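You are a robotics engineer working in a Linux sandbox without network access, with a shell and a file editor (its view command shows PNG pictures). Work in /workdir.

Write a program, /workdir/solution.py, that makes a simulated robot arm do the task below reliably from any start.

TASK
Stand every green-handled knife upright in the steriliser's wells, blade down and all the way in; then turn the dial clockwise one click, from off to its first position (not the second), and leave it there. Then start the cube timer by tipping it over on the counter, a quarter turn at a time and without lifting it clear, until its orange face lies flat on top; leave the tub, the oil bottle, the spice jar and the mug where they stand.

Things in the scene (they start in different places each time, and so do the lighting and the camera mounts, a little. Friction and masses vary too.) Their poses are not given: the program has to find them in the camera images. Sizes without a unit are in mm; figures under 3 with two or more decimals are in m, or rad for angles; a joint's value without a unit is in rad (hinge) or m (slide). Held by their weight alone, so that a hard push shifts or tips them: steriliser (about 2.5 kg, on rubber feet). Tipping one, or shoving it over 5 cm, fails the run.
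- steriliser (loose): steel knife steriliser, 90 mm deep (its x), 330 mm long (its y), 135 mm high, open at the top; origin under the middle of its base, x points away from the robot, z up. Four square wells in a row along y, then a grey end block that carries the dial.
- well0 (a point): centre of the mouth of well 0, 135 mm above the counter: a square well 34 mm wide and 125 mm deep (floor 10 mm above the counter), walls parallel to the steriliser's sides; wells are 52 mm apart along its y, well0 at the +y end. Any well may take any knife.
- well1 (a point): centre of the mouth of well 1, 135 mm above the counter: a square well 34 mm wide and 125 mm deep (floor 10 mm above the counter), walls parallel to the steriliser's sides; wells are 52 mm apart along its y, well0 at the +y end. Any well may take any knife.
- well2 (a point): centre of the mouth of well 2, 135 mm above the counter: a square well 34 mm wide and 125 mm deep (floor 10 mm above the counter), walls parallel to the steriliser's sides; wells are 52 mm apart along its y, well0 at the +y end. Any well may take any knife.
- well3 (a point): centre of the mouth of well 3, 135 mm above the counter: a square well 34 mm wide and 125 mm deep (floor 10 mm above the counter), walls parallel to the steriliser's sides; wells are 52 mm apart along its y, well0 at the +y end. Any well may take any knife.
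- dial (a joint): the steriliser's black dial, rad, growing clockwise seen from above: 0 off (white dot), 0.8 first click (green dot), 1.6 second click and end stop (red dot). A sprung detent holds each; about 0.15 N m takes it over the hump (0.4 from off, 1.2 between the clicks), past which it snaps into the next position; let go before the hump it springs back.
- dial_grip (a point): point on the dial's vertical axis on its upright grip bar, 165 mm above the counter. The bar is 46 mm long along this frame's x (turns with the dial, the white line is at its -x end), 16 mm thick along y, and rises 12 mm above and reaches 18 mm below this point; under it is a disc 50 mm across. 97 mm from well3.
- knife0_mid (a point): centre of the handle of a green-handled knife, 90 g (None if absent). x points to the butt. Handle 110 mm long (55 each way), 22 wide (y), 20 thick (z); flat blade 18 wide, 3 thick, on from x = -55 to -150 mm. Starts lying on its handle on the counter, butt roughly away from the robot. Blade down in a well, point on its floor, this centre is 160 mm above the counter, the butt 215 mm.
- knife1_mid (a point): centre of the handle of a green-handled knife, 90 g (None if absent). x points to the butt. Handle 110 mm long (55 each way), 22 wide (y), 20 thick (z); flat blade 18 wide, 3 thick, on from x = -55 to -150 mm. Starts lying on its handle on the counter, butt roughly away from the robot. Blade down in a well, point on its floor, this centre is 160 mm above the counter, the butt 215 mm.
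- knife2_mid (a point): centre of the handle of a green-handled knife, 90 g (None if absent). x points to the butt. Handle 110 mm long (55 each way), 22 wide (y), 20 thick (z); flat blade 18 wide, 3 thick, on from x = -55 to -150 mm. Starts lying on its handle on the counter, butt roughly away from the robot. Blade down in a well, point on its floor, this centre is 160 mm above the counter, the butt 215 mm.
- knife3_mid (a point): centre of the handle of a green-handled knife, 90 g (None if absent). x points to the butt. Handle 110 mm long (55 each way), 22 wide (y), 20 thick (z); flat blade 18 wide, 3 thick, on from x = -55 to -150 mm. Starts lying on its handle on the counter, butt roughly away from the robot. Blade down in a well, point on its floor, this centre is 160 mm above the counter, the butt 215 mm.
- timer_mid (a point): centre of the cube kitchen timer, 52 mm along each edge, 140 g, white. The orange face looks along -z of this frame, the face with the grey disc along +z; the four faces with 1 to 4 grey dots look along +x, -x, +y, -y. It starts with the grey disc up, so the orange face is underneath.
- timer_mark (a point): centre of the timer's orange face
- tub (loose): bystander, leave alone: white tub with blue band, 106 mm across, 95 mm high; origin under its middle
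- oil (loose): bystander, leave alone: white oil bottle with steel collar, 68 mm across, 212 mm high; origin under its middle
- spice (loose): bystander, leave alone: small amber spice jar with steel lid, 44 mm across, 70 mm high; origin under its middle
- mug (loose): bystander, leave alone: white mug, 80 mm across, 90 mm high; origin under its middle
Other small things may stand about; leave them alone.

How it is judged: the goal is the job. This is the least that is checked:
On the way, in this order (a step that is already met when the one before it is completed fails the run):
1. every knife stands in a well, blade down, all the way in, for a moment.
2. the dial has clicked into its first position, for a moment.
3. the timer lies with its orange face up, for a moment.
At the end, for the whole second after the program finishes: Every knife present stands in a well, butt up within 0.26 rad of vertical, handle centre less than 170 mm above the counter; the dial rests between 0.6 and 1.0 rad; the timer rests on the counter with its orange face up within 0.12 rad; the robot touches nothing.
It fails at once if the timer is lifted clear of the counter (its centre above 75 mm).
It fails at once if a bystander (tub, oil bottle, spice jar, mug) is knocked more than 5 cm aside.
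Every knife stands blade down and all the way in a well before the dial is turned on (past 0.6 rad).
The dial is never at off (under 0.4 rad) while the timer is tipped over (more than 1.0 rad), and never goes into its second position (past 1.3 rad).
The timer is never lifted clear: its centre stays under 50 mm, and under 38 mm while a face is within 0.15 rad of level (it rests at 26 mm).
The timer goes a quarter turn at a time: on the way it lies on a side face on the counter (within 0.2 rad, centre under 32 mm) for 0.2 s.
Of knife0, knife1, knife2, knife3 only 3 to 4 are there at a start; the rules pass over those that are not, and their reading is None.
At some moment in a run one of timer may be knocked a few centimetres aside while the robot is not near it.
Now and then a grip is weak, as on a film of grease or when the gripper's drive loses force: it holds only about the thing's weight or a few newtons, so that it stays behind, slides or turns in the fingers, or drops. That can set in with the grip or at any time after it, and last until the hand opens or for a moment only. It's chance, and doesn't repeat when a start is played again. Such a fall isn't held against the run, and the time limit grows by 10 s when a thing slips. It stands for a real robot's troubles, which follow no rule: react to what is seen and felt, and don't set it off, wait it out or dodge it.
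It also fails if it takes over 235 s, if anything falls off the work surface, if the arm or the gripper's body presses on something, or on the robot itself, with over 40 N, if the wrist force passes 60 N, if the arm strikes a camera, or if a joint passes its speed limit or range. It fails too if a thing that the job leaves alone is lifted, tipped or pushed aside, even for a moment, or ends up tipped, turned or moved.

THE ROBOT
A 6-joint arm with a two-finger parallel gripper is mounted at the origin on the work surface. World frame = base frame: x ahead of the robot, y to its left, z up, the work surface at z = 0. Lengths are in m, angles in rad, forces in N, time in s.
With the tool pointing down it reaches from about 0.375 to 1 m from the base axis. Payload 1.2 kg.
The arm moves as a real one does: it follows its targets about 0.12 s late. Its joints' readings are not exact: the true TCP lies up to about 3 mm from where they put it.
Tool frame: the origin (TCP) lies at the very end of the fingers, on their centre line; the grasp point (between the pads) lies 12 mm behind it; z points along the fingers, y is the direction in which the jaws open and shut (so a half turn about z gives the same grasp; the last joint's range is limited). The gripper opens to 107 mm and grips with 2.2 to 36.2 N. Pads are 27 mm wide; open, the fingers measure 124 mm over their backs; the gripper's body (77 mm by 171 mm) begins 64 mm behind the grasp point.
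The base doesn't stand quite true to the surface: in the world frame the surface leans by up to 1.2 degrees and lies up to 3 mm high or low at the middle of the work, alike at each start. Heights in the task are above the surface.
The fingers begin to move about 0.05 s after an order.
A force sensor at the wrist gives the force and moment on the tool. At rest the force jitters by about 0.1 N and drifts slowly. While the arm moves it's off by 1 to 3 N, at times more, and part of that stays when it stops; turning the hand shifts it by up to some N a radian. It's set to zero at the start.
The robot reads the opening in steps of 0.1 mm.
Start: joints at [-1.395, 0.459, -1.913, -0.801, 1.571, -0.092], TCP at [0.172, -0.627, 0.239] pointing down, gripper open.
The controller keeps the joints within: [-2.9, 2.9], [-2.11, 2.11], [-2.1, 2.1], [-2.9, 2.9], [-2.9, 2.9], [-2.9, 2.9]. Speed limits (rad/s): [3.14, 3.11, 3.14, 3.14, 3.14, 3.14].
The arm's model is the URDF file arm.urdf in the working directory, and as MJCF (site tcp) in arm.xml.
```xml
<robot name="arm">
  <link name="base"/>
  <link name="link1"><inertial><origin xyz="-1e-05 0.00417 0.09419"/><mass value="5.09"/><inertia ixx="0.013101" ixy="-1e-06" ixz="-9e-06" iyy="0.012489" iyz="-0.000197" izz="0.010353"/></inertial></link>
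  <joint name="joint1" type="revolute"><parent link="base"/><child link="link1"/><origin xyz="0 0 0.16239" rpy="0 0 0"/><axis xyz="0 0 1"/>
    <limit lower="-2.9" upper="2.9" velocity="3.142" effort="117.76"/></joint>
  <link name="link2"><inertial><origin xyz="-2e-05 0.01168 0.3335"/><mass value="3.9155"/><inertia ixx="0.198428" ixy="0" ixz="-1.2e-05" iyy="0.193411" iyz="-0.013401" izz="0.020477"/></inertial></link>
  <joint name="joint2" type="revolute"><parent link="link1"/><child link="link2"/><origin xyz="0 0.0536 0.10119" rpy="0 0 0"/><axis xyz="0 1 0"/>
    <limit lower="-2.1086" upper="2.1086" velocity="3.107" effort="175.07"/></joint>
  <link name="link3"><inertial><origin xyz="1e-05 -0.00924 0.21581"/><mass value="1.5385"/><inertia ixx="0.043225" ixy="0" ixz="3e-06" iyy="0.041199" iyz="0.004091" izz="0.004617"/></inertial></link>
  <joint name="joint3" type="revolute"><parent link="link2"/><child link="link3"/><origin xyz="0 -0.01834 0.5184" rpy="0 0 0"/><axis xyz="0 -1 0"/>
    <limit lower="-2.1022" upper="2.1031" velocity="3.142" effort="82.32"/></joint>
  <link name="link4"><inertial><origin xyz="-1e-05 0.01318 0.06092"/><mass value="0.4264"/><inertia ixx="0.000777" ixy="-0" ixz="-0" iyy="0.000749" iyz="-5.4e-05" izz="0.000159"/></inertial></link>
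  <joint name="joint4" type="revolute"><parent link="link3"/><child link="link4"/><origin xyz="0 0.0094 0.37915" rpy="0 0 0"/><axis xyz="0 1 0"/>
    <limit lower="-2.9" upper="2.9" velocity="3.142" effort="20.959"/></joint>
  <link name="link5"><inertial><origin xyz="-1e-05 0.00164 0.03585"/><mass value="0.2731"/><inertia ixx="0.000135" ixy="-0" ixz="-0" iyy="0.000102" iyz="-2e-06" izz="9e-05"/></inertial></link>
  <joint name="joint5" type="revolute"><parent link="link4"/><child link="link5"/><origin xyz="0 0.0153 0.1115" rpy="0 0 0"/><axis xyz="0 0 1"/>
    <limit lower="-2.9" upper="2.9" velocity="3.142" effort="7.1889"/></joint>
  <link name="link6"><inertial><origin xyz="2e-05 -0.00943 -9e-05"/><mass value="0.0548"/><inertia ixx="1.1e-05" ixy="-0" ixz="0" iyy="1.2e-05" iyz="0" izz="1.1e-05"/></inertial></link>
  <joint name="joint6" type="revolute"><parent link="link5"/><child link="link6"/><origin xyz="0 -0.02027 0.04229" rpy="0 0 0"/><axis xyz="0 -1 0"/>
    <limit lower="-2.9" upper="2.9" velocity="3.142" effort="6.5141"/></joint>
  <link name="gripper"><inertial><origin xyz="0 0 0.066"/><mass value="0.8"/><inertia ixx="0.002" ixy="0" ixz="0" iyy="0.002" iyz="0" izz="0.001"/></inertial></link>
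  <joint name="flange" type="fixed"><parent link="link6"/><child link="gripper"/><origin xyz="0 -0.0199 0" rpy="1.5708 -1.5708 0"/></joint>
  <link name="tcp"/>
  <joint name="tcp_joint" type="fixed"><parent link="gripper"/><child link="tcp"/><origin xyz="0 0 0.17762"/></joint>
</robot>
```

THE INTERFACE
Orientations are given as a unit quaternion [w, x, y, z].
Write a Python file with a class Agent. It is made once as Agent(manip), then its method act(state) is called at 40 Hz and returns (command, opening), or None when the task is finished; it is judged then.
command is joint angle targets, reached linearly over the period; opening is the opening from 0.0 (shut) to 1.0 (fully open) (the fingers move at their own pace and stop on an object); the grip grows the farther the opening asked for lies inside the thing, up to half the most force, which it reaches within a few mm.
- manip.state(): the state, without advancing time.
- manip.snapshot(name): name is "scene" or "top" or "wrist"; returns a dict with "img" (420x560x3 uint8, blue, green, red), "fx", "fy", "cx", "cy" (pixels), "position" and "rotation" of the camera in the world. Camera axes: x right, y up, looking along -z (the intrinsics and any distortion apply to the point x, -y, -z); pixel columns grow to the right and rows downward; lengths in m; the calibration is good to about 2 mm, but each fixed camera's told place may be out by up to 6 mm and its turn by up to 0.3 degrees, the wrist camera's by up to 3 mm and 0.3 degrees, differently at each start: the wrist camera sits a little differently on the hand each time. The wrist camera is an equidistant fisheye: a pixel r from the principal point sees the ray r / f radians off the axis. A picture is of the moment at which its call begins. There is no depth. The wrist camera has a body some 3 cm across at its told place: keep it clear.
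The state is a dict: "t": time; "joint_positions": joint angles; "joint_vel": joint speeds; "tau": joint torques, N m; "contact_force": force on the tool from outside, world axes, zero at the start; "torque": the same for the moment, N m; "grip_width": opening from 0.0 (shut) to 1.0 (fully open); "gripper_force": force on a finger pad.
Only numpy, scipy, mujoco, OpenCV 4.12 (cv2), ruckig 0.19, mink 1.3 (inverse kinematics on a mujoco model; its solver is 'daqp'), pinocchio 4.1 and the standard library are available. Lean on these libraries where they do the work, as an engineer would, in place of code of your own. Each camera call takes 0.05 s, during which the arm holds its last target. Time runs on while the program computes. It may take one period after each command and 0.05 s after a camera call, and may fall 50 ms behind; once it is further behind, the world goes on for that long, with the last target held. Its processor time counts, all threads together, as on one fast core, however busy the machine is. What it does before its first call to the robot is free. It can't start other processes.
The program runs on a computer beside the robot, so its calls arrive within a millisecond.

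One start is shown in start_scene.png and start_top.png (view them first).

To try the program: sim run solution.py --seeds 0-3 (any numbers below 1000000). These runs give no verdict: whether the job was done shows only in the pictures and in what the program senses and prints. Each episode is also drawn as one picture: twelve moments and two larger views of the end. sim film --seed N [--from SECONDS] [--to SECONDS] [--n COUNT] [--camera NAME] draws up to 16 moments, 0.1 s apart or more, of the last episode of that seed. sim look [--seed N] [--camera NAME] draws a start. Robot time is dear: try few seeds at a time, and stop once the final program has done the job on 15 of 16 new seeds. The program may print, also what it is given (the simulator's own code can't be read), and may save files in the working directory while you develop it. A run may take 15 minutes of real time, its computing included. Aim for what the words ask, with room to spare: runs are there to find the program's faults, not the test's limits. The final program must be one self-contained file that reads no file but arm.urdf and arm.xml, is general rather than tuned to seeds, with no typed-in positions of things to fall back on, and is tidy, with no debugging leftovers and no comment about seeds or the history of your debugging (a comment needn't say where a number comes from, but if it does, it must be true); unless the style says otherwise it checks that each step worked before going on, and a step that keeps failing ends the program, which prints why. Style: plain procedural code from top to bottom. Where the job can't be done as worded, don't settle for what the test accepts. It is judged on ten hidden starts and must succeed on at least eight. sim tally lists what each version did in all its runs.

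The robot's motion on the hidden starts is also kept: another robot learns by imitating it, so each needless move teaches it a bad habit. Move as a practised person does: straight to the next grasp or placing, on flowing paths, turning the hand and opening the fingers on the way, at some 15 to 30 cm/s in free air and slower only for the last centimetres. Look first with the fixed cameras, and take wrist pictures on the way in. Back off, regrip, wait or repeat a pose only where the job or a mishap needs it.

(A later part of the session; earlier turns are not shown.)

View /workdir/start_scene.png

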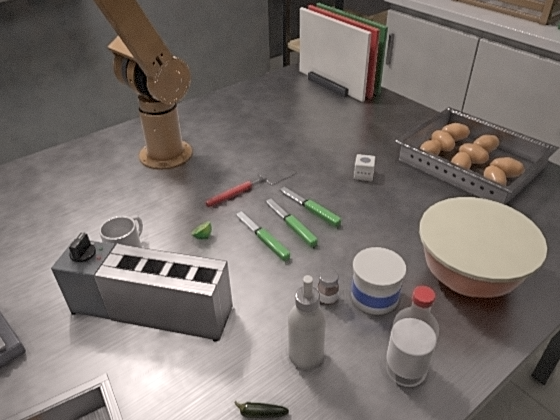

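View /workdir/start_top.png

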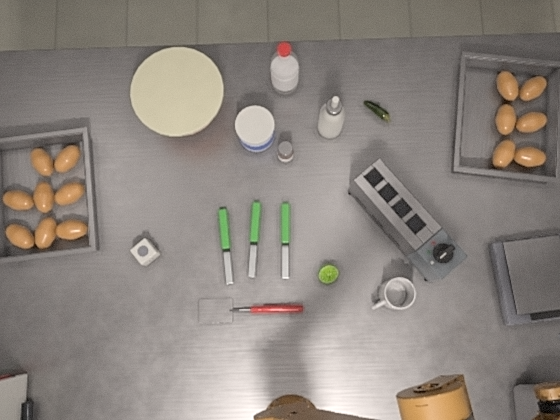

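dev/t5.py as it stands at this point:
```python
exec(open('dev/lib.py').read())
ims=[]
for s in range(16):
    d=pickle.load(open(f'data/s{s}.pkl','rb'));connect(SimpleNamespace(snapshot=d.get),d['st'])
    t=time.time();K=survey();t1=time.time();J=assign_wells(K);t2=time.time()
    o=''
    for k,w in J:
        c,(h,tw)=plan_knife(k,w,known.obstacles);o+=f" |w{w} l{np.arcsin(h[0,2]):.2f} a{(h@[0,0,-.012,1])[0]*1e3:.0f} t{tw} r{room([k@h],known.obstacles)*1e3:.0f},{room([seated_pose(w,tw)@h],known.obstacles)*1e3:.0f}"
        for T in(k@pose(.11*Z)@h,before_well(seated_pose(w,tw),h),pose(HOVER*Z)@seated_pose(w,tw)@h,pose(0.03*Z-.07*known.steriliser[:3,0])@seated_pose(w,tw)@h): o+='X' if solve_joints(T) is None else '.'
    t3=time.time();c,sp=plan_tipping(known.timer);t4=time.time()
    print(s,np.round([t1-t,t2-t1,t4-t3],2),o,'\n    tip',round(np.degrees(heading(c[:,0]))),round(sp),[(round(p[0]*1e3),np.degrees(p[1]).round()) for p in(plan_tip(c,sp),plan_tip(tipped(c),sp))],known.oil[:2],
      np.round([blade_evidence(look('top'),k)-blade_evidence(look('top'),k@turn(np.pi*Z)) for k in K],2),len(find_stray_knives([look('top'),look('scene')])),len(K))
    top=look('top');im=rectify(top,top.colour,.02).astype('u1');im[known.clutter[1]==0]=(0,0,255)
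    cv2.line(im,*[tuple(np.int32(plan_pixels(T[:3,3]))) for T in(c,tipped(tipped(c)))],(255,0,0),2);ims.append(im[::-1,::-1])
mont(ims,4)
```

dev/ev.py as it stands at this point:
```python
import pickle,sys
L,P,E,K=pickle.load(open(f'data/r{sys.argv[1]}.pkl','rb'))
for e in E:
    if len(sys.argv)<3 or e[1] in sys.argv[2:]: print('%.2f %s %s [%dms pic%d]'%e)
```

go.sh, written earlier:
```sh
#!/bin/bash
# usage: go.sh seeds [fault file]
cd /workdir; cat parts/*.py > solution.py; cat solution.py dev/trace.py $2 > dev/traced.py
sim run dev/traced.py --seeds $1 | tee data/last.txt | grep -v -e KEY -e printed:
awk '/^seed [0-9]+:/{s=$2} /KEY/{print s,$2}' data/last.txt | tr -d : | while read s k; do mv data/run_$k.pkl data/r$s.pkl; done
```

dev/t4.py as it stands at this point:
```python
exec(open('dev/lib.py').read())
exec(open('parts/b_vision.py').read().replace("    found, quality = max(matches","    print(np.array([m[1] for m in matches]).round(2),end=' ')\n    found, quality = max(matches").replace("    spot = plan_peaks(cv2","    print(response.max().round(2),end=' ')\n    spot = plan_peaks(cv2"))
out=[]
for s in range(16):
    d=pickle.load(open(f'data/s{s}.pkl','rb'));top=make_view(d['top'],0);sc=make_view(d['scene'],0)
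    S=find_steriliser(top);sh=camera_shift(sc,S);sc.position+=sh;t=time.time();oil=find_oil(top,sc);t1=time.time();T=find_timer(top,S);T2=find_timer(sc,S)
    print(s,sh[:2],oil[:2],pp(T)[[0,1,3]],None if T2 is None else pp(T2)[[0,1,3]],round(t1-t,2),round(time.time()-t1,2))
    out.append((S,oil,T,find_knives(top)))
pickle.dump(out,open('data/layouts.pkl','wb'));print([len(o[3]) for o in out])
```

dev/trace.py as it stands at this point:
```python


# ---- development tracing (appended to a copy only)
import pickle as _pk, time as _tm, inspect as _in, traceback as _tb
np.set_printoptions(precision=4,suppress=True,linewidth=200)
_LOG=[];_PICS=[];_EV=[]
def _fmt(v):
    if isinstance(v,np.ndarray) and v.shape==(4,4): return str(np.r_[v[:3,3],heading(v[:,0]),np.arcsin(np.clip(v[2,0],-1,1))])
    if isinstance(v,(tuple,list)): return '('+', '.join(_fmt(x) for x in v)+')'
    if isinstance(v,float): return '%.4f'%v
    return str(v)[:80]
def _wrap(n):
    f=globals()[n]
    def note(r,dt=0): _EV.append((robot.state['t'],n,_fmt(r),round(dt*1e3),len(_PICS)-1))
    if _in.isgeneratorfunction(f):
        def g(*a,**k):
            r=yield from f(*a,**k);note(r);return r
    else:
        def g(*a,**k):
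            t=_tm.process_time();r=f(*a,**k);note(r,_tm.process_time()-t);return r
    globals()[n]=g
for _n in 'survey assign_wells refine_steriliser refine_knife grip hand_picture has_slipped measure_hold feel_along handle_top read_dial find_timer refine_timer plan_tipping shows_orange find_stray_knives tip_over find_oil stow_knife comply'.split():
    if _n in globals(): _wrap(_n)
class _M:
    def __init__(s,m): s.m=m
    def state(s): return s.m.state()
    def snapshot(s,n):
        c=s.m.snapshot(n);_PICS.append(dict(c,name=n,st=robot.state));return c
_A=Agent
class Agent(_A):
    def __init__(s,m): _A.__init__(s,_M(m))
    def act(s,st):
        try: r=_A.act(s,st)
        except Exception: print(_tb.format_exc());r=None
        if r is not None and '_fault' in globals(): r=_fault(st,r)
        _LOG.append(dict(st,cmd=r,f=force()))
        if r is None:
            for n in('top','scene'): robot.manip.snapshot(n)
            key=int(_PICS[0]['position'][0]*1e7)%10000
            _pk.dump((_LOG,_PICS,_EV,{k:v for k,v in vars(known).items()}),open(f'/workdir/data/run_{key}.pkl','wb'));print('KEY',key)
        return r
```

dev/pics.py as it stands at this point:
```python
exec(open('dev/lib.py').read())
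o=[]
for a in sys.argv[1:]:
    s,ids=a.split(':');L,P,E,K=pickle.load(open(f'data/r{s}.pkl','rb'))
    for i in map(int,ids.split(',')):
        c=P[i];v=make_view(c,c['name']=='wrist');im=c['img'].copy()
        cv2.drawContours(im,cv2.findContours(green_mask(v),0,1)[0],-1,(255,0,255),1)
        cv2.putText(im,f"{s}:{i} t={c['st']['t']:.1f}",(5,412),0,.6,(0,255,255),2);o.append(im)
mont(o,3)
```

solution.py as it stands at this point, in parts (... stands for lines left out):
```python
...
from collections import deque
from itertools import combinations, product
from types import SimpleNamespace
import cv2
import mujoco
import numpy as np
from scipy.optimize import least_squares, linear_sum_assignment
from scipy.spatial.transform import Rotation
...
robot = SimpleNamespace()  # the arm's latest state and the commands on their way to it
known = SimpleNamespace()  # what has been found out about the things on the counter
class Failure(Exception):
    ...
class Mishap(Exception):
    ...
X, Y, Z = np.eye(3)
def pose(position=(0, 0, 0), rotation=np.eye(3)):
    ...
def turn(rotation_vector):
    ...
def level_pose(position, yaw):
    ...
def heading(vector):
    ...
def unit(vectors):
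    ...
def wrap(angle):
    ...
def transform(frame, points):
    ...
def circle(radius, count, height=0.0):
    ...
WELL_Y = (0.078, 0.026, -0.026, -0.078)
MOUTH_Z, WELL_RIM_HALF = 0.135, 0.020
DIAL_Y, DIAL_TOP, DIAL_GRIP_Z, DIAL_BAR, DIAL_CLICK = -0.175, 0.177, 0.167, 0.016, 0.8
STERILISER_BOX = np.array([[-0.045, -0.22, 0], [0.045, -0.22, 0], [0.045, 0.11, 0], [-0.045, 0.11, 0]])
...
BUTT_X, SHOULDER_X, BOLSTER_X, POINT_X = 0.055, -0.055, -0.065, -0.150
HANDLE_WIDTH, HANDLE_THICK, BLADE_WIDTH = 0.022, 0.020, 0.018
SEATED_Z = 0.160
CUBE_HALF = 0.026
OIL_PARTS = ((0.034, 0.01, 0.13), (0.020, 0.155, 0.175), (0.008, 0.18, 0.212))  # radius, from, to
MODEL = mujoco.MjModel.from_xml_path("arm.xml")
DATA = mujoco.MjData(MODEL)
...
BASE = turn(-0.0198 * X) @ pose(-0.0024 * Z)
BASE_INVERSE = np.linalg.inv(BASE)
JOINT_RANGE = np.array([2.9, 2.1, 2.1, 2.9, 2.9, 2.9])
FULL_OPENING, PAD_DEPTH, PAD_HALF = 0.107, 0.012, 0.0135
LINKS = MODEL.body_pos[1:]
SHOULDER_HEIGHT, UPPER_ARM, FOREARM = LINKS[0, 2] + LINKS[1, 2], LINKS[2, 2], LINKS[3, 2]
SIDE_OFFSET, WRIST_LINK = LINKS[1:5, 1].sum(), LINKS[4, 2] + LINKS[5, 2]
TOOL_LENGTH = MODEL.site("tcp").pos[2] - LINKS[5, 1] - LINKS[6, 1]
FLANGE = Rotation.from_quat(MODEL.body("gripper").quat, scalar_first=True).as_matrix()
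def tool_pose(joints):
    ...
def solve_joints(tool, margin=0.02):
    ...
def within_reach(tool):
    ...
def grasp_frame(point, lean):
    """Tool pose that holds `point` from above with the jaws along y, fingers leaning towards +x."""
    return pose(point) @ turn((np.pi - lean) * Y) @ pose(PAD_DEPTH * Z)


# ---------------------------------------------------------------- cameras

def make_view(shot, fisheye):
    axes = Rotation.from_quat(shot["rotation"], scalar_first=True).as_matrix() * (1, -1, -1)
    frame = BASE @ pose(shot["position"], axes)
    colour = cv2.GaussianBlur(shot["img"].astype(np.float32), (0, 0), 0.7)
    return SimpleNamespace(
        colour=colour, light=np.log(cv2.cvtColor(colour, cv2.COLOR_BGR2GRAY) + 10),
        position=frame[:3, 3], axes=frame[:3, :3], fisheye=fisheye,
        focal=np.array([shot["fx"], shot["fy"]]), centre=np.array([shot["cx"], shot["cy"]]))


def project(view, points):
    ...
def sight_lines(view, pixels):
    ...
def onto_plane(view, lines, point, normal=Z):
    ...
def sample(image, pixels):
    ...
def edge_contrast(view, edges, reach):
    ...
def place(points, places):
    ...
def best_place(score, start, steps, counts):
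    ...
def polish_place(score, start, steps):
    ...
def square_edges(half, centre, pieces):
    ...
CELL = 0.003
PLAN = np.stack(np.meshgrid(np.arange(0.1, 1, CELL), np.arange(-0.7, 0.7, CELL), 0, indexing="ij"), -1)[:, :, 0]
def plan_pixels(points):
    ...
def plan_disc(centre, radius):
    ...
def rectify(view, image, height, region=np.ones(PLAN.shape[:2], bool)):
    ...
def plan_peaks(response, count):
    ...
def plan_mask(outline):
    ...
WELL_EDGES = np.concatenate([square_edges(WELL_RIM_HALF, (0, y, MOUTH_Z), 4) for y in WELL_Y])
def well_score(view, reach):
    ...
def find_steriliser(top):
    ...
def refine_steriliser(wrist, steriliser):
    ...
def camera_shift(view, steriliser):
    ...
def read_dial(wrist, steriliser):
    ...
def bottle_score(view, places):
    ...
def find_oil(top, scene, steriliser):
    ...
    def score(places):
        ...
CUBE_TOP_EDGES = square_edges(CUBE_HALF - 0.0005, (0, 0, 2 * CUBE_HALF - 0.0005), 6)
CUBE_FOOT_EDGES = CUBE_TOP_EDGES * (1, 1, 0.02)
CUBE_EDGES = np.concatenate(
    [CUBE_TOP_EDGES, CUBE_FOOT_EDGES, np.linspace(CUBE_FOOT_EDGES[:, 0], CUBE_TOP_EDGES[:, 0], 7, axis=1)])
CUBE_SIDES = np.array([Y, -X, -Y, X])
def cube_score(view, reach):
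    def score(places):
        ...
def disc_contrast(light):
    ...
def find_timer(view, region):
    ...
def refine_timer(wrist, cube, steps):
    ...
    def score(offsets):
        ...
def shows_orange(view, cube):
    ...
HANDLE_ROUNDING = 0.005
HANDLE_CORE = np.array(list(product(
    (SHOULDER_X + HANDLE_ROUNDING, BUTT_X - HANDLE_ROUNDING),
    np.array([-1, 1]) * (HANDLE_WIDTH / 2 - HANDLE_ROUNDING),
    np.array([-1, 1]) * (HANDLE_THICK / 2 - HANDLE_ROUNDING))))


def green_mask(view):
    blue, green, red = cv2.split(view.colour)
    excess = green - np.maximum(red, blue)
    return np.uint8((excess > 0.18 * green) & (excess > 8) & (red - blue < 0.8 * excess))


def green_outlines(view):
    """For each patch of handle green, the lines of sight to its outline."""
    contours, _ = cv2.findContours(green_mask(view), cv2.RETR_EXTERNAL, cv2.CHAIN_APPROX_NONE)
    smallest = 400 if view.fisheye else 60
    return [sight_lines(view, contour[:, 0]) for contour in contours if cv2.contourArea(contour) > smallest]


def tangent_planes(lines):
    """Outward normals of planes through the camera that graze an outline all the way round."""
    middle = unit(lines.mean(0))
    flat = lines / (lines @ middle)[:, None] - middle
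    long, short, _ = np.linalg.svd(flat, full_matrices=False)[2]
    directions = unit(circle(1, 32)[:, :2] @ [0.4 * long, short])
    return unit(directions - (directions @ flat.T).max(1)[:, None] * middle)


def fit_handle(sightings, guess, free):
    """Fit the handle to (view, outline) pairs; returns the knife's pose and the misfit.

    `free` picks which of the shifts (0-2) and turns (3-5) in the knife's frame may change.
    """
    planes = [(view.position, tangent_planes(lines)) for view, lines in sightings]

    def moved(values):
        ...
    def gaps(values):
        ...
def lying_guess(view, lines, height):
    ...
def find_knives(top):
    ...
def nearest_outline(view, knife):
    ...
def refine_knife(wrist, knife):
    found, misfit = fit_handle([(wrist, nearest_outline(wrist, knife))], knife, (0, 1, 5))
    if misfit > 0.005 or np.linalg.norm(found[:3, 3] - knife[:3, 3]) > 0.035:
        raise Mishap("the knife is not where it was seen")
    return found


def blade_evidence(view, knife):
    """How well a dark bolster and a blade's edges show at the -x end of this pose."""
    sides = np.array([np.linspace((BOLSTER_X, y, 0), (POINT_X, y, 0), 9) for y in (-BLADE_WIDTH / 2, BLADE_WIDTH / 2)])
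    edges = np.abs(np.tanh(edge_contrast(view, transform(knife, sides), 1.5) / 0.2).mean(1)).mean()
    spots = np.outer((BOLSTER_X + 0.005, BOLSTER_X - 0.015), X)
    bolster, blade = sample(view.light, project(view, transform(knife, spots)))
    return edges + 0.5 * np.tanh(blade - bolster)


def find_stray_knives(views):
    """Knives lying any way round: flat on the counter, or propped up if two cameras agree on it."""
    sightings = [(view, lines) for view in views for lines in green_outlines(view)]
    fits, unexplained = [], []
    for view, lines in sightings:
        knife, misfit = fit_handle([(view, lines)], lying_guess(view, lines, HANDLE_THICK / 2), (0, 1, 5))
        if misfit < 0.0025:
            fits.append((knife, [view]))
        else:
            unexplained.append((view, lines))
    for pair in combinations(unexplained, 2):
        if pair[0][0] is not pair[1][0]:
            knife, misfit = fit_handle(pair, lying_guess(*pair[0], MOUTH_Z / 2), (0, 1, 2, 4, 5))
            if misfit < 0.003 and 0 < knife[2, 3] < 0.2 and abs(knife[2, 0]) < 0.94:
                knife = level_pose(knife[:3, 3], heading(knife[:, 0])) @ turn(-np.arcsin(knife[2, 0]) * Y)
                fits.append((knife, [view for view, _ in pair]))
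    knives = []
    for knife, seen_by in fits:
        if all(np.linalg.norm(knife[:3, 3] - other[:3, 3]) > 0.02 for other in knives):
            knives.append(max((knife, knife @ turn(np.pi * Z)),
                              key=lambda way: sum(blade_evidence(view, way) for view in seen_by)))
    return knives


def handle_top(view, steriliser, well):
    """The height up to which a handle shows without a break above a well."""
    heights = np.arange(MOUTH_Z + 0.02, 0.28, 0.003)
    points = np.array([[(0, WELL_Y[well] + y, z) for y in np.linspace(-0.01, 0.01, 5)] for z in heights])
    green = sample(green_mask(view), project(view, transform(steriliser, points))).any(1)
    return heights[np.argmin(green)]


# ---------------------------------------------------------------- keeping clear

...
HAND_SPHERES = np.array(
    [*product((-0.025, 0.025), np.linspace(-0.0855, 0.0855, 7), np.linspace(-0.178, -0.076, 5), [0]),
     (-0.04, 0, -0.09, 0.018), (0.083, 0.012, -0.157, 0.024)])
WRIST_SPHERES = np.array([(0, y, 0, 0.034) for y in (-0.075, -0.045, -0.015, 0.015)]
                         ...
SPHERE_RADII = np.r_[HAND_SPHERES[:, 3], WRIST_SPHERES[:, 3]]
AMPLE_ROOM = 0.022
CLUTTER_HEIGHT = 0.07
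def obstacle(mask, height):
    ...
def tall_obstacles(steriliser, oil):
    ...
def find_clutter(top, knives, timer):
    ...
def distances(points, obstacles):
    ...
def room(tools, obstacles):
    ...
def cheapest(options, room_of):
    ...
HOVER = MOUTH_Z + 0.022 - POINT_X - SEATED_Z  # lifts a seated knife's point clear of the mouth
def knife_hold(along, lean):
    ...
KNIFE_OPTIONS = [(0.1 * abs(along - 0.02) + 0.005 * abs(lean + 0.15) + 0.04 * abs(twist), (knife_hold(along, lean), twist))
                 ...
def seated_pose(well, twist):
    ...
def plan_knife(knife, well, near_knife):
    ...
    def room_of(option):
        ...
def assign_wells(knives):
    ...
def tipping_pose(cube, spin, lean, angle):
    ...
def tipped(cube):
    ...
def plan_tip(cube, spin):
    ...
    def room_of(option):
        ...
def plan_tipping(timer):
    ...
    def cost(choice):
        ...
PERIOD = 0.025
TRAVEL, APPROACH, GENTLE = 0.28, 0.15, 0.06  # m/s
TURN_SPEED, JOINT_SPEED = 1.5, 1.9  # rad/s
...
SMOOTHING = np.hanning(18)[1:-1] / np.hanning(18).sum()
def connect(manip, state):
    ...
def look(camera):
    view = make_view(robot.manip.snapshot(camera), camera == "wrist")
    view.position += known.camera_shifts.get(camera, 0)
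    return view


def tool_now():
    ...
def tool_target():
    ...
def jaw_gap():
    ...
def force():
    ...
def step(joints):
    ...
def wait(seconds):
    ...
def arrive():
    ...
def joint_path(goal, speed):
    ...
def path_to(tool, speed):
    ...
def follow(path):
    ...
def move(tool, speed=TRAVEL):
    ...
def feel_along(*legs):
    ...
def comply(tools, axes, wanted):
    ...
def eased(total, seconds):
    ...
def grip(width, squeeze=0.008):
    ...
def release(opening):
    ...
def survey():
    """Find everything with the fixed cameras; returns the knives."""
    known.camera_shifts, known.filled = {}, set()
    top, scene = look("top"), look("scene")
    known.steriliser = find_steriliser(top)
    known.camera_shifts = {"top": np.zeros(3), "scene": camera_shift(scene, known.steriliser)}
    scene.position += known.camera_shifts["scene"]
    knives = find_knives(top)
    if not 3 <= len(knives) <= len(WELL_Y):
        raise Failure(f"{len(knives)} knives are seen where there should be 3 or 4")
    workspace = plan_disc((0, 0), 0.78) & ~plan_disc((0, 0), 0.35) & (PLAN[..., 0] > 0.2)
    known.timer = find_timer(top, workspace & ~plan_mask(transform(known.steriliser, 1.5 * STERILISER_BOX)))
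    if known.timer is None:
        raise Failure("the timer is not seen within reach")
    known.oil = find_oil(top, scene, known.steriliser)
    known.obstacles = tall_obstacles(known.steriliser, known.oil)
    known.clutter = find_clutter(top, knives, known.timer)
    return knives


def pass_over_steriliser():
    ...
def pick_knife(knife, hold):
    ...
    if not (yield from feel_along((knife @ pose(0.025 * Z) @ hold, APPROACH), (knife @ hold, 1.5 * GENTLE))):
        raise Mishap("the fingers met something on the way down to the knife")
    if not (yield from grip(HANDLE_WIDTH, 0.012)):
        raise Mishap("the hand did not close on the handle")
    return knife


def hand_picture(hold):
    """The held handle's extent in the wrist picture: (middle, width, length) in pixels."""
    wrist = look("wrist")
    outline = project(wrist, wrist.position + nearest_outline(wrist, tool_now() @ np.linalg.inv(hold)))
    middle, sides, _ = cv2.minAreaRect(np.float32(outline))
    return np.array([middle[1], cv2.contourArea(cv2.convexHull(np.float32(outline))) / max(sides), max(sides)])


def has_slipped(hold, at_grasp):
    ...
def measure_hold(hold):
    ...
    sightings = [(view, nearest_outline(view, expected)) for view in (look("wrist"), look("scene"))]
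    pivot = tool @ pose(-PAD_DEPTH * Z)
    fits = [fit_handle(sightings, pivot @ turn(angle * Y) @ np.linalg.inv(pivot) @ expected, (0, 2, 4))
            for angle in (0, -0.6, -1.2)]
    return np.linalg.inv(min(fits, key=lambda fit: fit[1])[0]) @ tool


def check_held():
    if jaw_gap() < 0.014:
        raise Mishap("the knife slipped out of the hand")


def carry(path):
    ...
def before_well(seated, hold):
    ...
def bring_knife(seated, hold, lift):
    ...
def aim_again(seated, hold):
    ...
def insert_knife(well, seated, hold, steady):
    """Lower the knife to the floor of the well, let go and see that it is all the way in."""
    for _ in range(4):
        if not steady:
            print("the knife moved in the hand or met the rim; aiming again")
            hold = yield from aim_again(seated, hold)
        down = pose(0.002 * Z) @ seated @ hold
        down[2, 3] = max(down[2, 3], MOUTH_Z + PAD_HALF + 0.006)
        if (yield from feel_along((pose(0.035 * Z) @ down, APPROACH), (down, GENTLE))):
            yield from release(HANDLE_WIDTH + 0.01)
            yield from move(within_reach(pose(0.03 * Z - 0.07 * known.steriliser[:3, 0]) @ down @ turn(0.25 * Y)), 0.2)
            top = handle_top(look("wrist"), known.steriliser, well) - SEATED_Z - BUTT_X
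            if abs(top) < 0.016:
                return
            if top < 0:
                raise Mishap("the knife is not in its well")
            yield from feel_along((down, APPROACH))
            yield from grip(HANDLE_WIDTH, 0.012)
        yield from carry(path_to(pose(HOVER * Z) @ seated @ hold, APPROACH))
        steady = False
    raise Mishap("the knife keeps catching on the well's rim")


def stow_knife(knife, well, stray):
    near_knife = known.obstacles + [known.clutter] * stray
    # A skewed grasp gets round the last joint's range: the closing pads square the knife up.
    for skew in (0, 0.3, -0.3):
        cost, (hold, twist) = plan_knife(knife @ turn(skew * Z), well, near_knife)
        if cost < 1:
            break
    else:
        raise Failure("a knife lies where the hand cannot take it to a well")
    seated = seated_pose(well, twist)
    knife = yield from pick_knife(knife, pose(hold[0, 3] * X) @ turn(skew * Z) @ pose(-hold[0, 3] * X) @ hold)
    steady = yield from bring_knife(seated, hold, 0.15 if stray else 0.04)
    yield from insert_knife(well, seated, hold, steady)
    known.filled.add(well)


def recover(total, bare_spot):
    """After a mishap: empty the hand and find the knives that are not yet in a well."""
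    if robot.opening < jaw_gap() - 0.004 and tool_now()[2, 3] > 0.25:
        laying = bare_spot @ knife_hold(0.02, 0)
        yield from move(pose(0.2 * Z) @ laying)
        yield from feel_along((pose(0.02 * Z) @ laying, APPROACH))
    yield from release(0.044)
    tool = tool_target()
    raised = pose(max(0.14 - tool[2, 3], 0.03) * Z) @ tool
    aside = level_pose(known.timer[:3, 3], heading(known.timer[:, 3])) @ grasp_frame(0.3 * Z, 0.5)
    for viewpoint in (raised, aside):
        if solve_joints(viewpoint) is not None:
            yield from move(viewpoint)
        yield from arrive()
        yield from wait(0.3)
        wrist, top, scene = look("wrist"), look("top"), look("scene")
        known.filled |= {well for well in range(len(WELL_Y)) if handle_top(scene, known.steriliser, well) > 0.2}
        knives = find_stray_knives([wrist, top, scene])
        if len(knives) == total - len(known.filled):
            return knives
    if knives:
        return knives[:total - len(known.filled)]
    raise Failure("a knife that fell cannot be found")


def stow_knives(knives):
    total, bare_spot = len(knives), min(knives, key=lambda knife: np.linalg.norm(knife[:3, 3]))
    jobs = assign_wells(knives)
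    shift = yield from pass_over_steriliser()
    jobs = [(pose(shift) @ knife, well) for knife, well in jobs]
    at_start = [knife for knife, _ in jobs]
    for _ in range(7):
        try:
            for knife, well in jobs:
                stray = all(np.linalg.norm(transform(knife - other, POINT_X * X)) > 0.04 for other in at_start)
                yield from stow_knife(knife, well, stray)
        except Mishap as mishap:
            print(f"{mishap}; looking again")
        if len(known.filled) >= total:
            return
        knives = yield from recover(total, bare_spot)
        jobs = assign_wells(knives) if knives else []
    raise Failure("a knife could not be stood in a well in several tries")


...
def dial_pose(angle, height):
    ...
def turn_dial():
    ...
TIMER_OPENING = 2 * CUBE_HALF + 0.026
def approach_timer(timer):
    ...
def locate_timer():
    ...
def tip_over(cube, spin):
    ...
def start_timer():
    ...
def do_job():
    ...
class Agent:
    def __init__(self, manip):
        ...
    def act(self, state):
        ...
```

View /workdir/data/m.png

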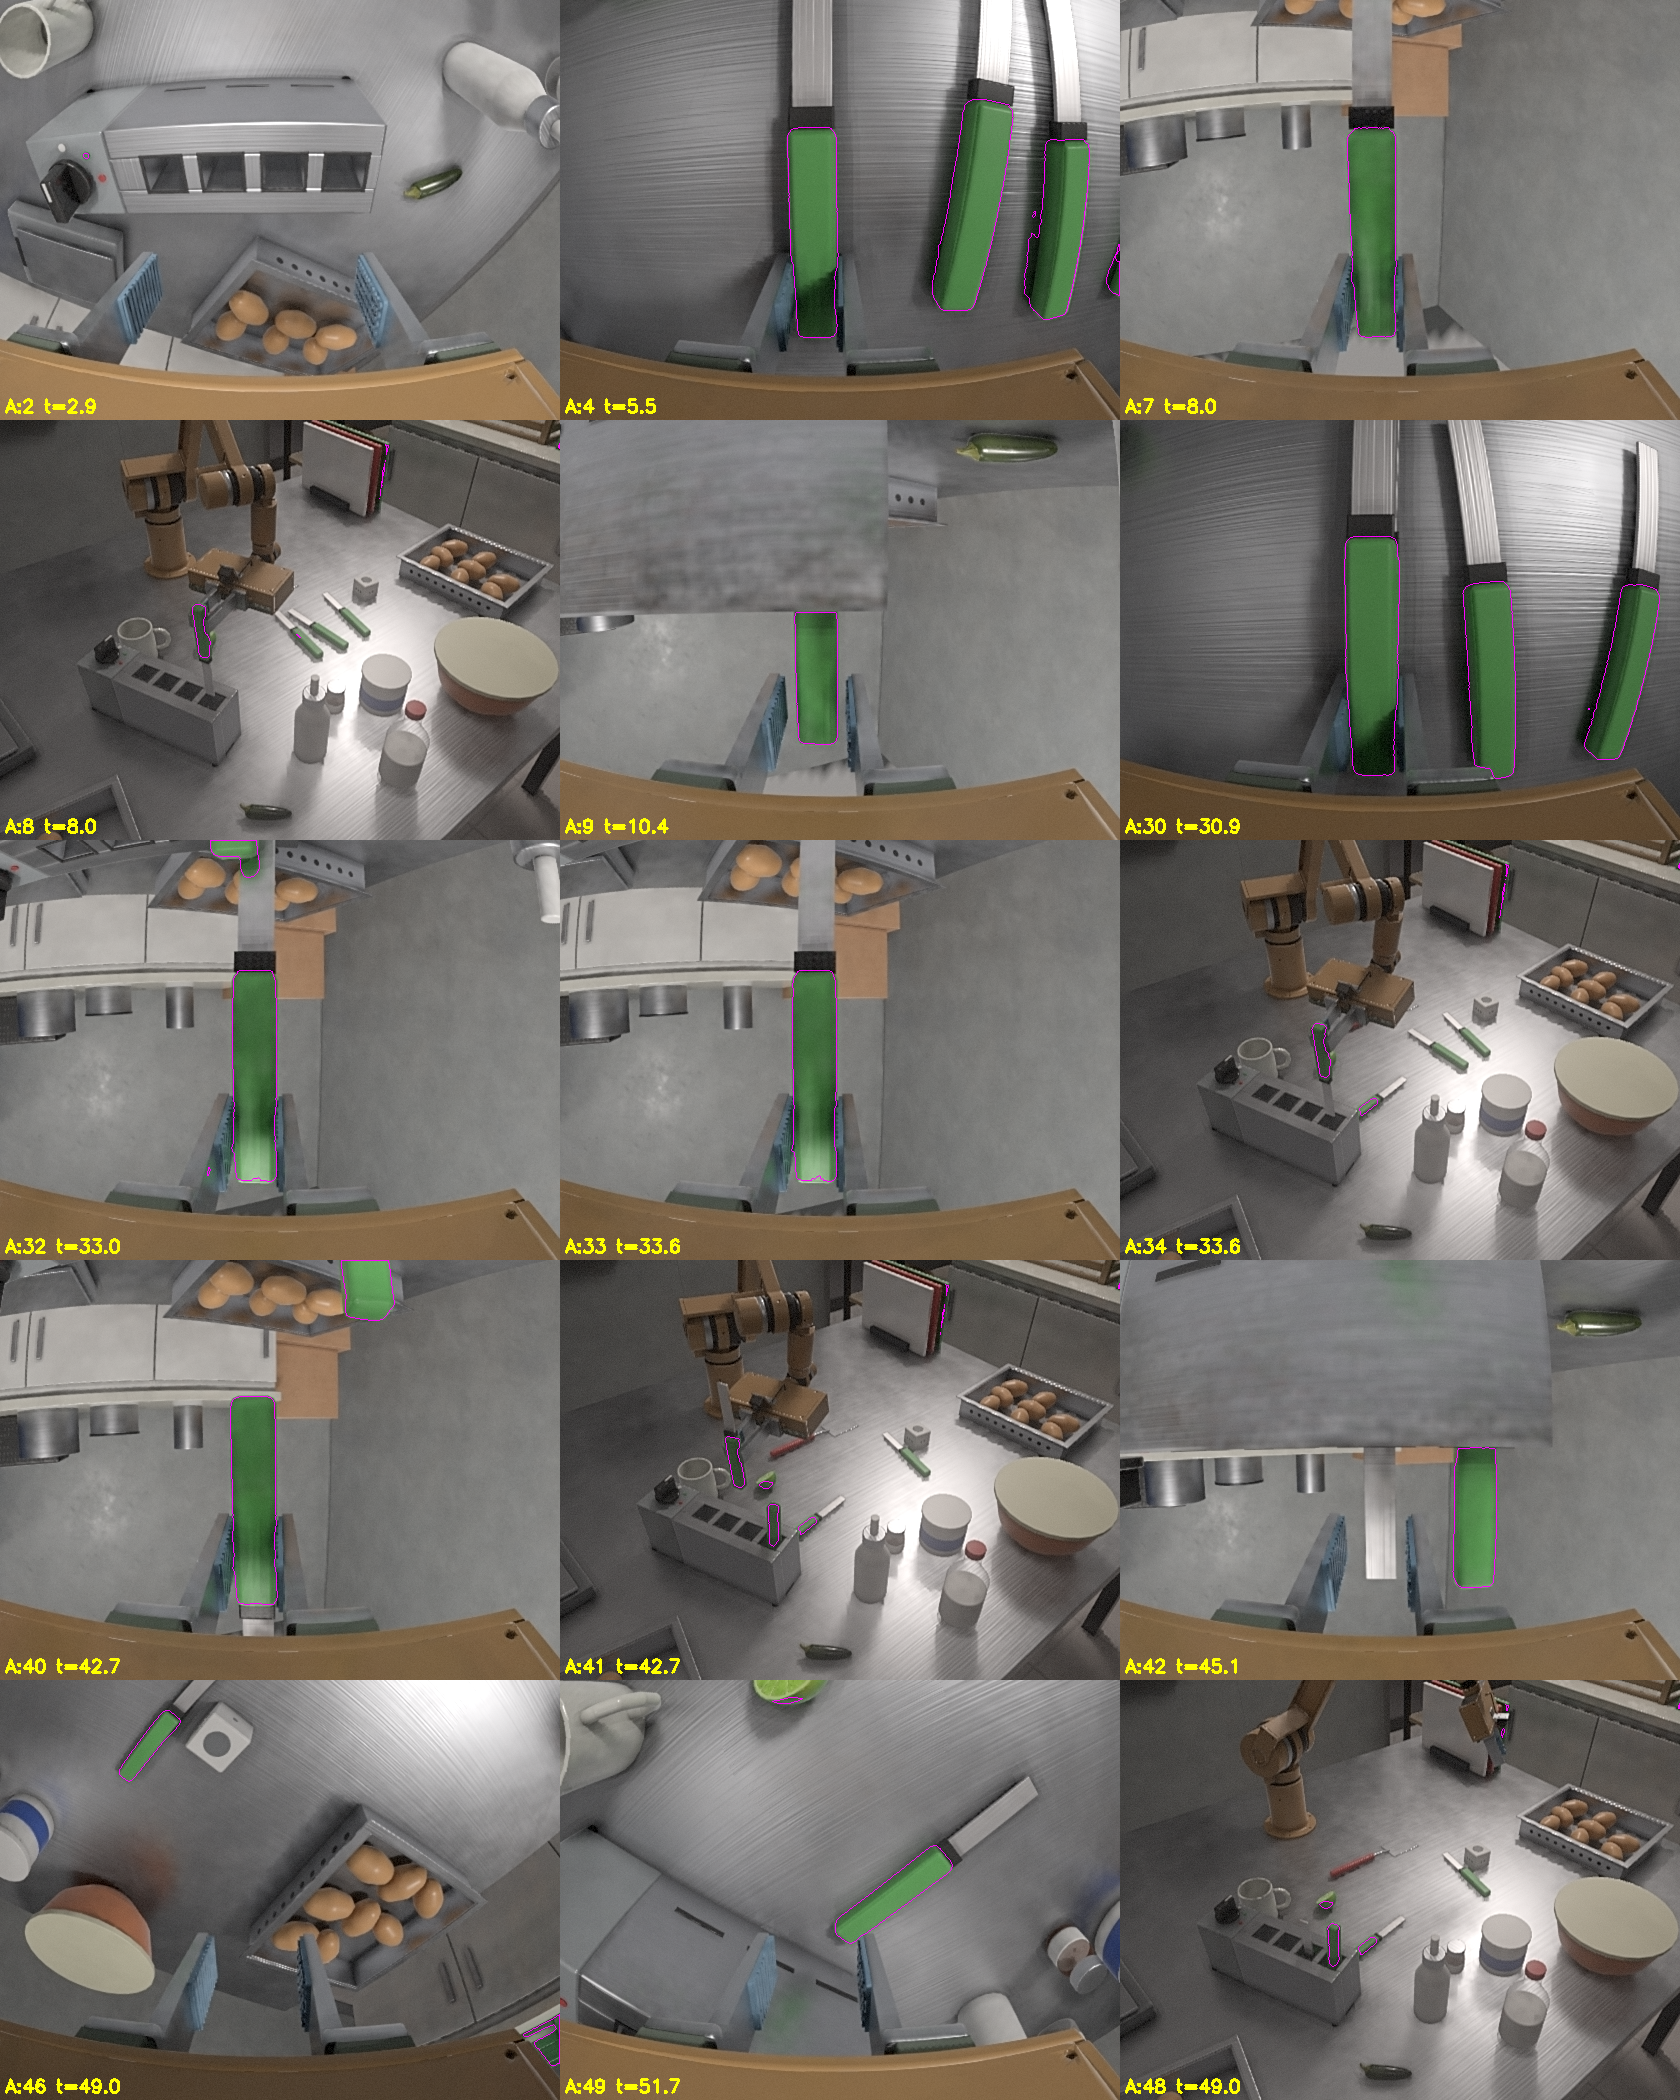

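```bash
cd /workdir; cat > dev/t6.py <<'E'
exec(open('dev/lib.py').read())
Ls=pickle.load(open('data/layouts.pkl','rb'))
np.set_printoptions(precision=2)
for s in range(16):
    d=pickle.load(open(f'data/s{s}.pkl','rb'));o=[]
    for n in('top','scene'):
        v=make_view(d[n],0)
        if n=='scene': v.position+=camera_shift(v,Ls[s][0])
        c=np.concatenate([sample(v.colour,project(v,transform(k,np.linspace((-.04,0,.005),(.04,0,.005),9)))) for k in Ls[s][3]]);b,g,r=c.T;e=g-np.maximum(r,b)
        o.append(np.r_[np.median(g),np.median(e),np.percentile(e/g,[10,50]),np.percentile((r-b)/e,[50,95])])
    c=sample(v.colour,project(v,np.array([[.39,-.11,0]])+np.random.randn(400,3)*.012+.01*Z));b,g,r=c.T;e=g-np.maximum(r,b);m=e>10
    print(s,*o,np.percentile(((r-b)/np.maximum(e,1))[m],[5,50]) if m.any() else '')
E
python dev/t6.py
```

```text
0 [128.19  51.43   0.4    0.4    0.13   0.14] [138.4   22.41   0.14   0.16   0.33   0.41] [0.09 0.48]
1 [181.02  68.42   0.37   0.38   0.17   0.17] [167.19  25.     0.14   0.15   0.31   0.36] 
2 [144.63  52.18   0.33   0.36   0.21   0.23] [147.39  46.04   0.31   0.31   0.15   0.16] [0.05 0.57]
3 [140.19  50.9    0.35   0.37   0.16   0.17] [185.61  56.59   0.28   0.3    0.16   0.17] [0.09 0.67]
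4 [180.    67.49   0.37   0.38   0.16   0.17] [147.7   40.62   0.26   0.28   0.19   0.2 ] [0.17 0.59]
5 [115.96  45.77   0.38   0.4    0.16   0.17] [163.51  42.88   0.23   0.27   0.17   0.2 ] [0.02 0.47]
6 [161.98  57.91   0.34   0.35   0.21   0.22] [135.45  34.85   0.25   0.26   0.22   0.25] [0.27 0.71]
7 [162.98  58.03   0.34   0.35   0.16   0.16] [171.07  50.17   0.29   0.29   0.17   0.18] [0.07 0.42]
8 [159.6   60.14   0.36   0.38   0.19   0.19] [156.12  43.79   0.26   0.28   0.16   0.18] 
9 [137.04  53.88   0.38   0.4    0.18   0.18] [138.87  34.99   0.23   0.25   0.2    0.22] [-0.01  0.58]
10 [157.07  56.85   0.35   0.36   0.16   0.17] [153.69  19.22   0.11   0.13   0.34   0.39] [0.11 0.48]
11 [145.06  56.2    0.38   0.39   0.18   0.19] [119.02  38.     0.3    0.32   0.17   0.19] [0.06 0.37]
12 [125.25  48.63   0.38   0.39   0.15   0.16] [148.86  45.28   0.27   0.3    0.17   0.19] [0.03 0.32]
13 [129.87  41.09   0.28   0.32   0.18   0.2 ] [164.84  47.48   0.26   0.29   0.18   0.2 ] [0.06 0.55]
14 [151.45  54.28   0.35   0.36   0.2    0.2 ] [167.17  50.94   0.29   0.31   0.18   0.19] [0.06 0.41]
15 [138.67  44.05   0.31   0.32   0.15   0.16] [169.72  55.23   0.32   0.33   0.14   0.15] [0.  0.4]
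```

```bash
cd /workdir; python - <<'E'
exec(open('dev/ed.py').read())
sub('b','def make_view(shot, fisheye):','def make_view(shot, camera):')
sub('b','fisheye=fisheye,','camera=camera, fisheye=camera == "wrist",')
span('b','def green_mask','def tangent_planes','''def green_mask(view):
    blue, green, red = cv2.split(view.colour)
    excess = green - np.maximum(red, blue)
    least = 0.09 if view.camera == "scene" else 0.18  # glare pales the handles in the scene camera
    return np.uint8((excess > least * green) & (excess > 10) & (red - blue < 0.8 * excess))


def green_outlines(view, allowed=1):
    """For each patch of handle green among the allowed pixels, the lines of sight to its outline."""
    contours, _ = cv2.findContours(green_mask(view) & allowed, cv2.RETR_EXTERNAL, cv2.CHAIN_APPROX_NONE)
    smallest = 400 if view.fisheye else 40
    return [sight_lines(view, contour[:, 0]) for contour in contours if cv2.contourArea(contour) > smallest]


def beside_filled_wells(view):
    """The pixels that cannot show a knife which already stands in a well."""
    allowed = np.ones(view.light.shape, np.uint8)
    for well in known.filled:
        box = np.array(list(product((-0.028, 0.028), (-0.028, 0.028), (MOUTH_Z, SEATED_Z + BUTT_X + 0.005))))
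        pixels = project(view, transform(known.steriliser, box + WELL_Y[well] * Y))
        cv2.fillConvexPoly(allowed, cv2.convexHull(np.int32(pixels)), 0)
    return allowed


''')
sub('b','''        raise Mishap("the knife is not where it was seen")
''','''        raise Mishap("the knife is not where it was seen")
    if blade_evidence(wrist, found) < blade_evidence(wrist, found @ turn(np.pi * Z)):
        raise Mishap("the knife lies the other way round")
''')
span('b','def blade_evidence','def handle_top','''def blade_evidence(view, knife):
    """How well a dark bolster and a blade's two edges show at the -x end of this pose."""
    spots = project(view, transform(knife, np.outer(BOLSTER_X + np.array([0.03, 0.008, 0.004, 0, -0.02]), X)))
    if np.any(np.abs(spots - view.centre) > view.centre):
        return 0.5
    handle, *bolster, blade = sample(view.light, spots)
    sides = np.array([np.linspace((BOLSTER_X, y, 0), (POINT_X, y, 0), 9) for y in (-BLADE_WIDTH / 2, BLADE_WIDTH / 2)])
    left, right = np.tanh(edge_contrast(view, transform(knife, sides), 3 if view.fisheye else 1.5) / 0.2)
    return abs(np.mean(left - right)) / 2 + np.tanh(2 * (min(handle, blade) - min(bolster)))


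def find_stray_knives(views):
    """Knives lying any way round: flat on the counter, or propped up if two cameras agree on it."""
    sightings = [(view, lines) for view in views for lines in green_outlines(view, beside_filled_wells(view))]
    fits, explained = [], set()
    for first, second in combinations(range(len(sightings)), 2):
        pair = sightings[first], sightings[second]
        if pair[0][0] is not pair[1][0]:
            knife, misfit = fit_handle(pair, lying_guess(*pair[1], MOUTH_Z / 2), (0, 1, 2, 4, 5))
            if misfit < 0.003 and 0.022 < knife[2, 3] < 0.2:
                knife = level_pose(knife[:3, 3], heading(knife[:, 0])) @ turn(-np.arcsin(knife[2, 0]) * Y)
                fits += [(knife, view) for view, _ in pair]
                explained |= {first, second}
    for index, (view, lines) in enumerate(sightings):
        knife, misfit = fit_handle([(view, lines)], lying_guess(view, lines, HANDLE_THICK / 2), (0, 1, 5))
        if index not in explained and misfit < (0.002 if view.fisheye else 0.004):
            fits.append((knife, view))
    knives = []
    for knife, _ in fits:
        if all(np.linalg.norm(knife[:3, 3] - other[:3, 3]) > 0.025 for other in knives):
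            same = [(fit, view) for fit, view in fits if np.linalg.norm(knife[:3, 3] - fit[:3, 3]) < 0.025]
            vote = sum(fit[:3, 0] @ knife[:3, 0] * (blade_evidence(view, fit) - blade_evidence(view, fit @ turn(np.pi * Z)))
                       for fit, view in same)
            knives.append(knife if vote > 0 else knife @ turn(np.pi * Z))
    return knives


''')
sub('b','[[(0, WELL_Y[well] + y, z)','[[(-HANDLE_THICK / 2, WELL_Y[well] + y, z)')
sub('b','def handle_top(view, steriliser, well)','def handle_top(view, well)')
sub('b','''transform(steriliser, points))).any(1)
    return heights[np.argmin(green)]
''','''transform(known.steriliser, points))).any(1)
    return heights[np.argmin(green)]


def wells_with_handles(scene):
    return {well for well in range(len(WELL_Y)) if handle_top(scene, well) > 0.19}
''')
sub('d','camera), camera == "wrist")','camera), camera)')
span('e','def hand_picture','def check_held','''def handle_ends(hold):
    """The rows of the wrist picture at which the held handle begins and ends."""
    wrist = look("wrist")
    rows = project(wrist, wrist.position + nearest_outline(wrist, tool_now() @ np.linalg.inv(hold)))[:, 1]
    return np.array([rows.min(), rows.max()])


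def has_slipped(hold, ends_at_grasp):
    return np.abs(handle_ends(hold) - ends_at_grasp).max() > 3.5


def measure_hold(hold):
    """How the knife sits between the pads now, from the wrist and scene cameras together."""
    yield from arrive()
    check_held()
    tool = tool_now()
    expected, pivot = tool @ np.linalg.inv(hold), tool @ pose(-PAD_DEPTH * Z)
    wrist, scene = look("wrist"), look("scene")
    changed = np.abs(scene.colour - known.first_scene).max(2) > 15
    pieces = [lines for lines in green_outlines(scene, beside_filled_wells(scene) & changed)
              if np.linalg.norm(np.cross(lines, pivot[:3, 3] - scene.position), axis=1).min() < 0.03]
    sightings = [(wrist, nearest_outline(wrist, expected))] + ([(scene, np.concatenate(pieces))] if pieces else [])
    fits = [fit_handle(sightings, pivot @ turn(angle * Y) @ np.linalg.inv(pivot) @ expected, (0, 2, 4))
            for angle in (0, -0.6, -1.2)]
    return np.linalg.inv(min(fits, key=lambda fit: fit[1])[0]) @ tool


''')
span('e','''            yield from release(HANDLE_WIDTH + 0.01)''','''        yield from carry(path_to(pose(HOVER * Z) @ seated @ hold, APPROACH))''','''            too_high = handle_top(look("wrist"), well) - SEATED_Z - BUTT_X
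            yield from release(HANDLE_WIDTH + 0.01)
            if too_high < 0.018:
                away = pose(0.03 * Z - 0.07 * known.steriliser[:3, 0]) @ down @ turn(0.25 * Y)
                yield from move(within_reach(away), 0.2)
                if too_high < -0.02:
                    raise Mishap("the knife is not in its well")
                return
            yield from wait(0.1)
            yield from grip(HANDLE_WIDTH, 0.012)
''')
sub('e','''    known.steriliser = find_steriliser(top)
''','''    known.steriliser, known.first_scene = find_steriliser(top), scene.colour
''')
sub('e','''known.filled |= {well for well in range(len(WELL_Y)) if handle_top(scene, known.steriliser, well) > 0.2}''','known.filled = wells_with_handles(scene)')
sub('e','''        if len(known.filled) >= total:''','''        if len(known.filled) >= total and len(wells_with_handles(look("scene"))) >= total:''')
sub('e','''    knife = yield from pick_knife(''','''    known.last_picked = yield from pick_knife(''')
sub('e','def recover(total, bare_spot)','def recover(total)');sub('e','recover(total, bare_spot)','recover(total)')
sub('e','laying = bare_spot @','laying = known.last_picked @')
sub('e','total, bare_spot = len(knives), min(knives, key=lambda knife: np.linalg.norm(knife[:3, 3]))','total = len(knives)')
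E
sed -i 's/hand_picture/handle_ends/' dev/trace.py; sed -i "s/make_view(c,c\['name'\]=='wrist')/make_view(c,c['name'])/" dev/pics.py
python dev/t5.py | grep tip | cut -c70-; dev/go.sh 0; python dev/ev.py 0
```

```text
9 -0.115] [1.54 1.66 1.62 1.43] 4 4
5 -0.119] [1.15 1.31 1.2 ] 3 3
94 -0.125] [1.31 1.59 1.49 1.66] 4 4
  -0.125] [1.83 1.92 1.87] 3 3
6 -0.12 ] [1.14 1.51 1.21] 3 3
  -0.138] [1.74 1.8  1.69] 4 3
2 -0.14 ] [1.02 1.17 1.01] 3 3
2 -0.149] [2.01 1.97 1.97] 3 3
6 -0.127] [1.56 1.44 1.75 1.54] 4 4
7 -0.107] [1.56 1.53 1.71 1.65] 4 4
8 -0.136] [1.5  1.46 1.55] 3 3
  -0.142] [1.26 1.61 1.22 1.58] 4 4
3 -0.104] [1.83 1.73 1.88 1.77] 4 4
06 -0.134] [1.55 1.73 1.62] 3 3
  -0.136] [1.67 1.59 1.84] 3 3
6 -0.138] [1.68 1.67 1.66 1.59] 4 4
seed 0: ran (6.92 s, 0.32 s of it while the program computed)
  peaks (forces smoothed over 0.04 s; joint_speed as a share of its limit): {'wrist_N': 1.95, 'joint_speed': 0.51}
    Traceback (most recent call last):
      File "/workdir/dev/traced.py", line 1194, in act
        try: r=_A.act(s,st)
               ~~~~~~^^^^^^
      File "/workdir/dev/traced.py", line 1159, in act
        return self.job.send(state)
               ~~~~~~~~~~~~~^^^^^^^
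      File "/workdir/dev/traced.py", line 1140, in do_job
        yield from stow_knives(knives)
      File "/workdir/dev/traced.py", line 1022, in stow_knives
        yield from stow_knife(knife, well, stray)
      File "/workdir/dev/traced.py", line 1178, in g
        r=yield from f(*a,**k);note(r);return r
          ^^^^^^^^^^^^^^^^^^^^
      File "/workdir/dev/traced.py", line 982, in stow_knife
        steady = yield from bring_knife(seated, hold, 0.15 if stray else 0.04)
                 ^^^^^^^^^^^^^^^^^^^^^^^^^^^^^^^^^^^^^^^^^^^^^^^^^^^^^^^^^^^^^
      File "/workdir/dev/traced.py", line 921, in bring_knife
        at_grasp = hand_picture(hold)
                   ^^^^^^^^^^^^
    NameError: name 'hand_picture' is not defined
    
seed 0 drawn, picture: /workdir/pics/film_20_0.png
1 run
0.00 find_timer [ 0.484  0.361  0.    -0.12   0.   ] [12ms pic1]
0.00 find_oil [ 0.789 -0.115  0.   ] [244ms pic1]
0.00 survey ([ 0.5472  0.0877  0.01   -0.1145  0.    ], [ 0.5599  0.0067  0.01   -0.0305  0.    ], [0.5625 0.1495 0.01   0.0737 0.    ], [ 0.5633  0.2395  0.01   -0.1654  0.    ]) [392ms pic1]
0.00 assign_wells (([ 0.5599  0.0067  0.01   -0.0305  0.    ], 0), ([ 0.5472  0.0877  0.01   -0.1145  0.    ], 1), ([0.5625 0.1495 0.01   0.0737 0.    ], 2), ([ 0.5633  0.2395  0.01   -0.1654  0.    ], 3)) [56ms pic1]
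2.94 refine_steriliser [ 0.5901 -0.2904  0.0024 -1.1431  0.    ] [8ms pic2]
4.27 refine_knife [ 0.5631  0.0056  0.01   -0.0267  0.    ] [4ms pic3]
5.27 feel_along True [0ms pic3]
5.52 grip True [0ms pic3]
```

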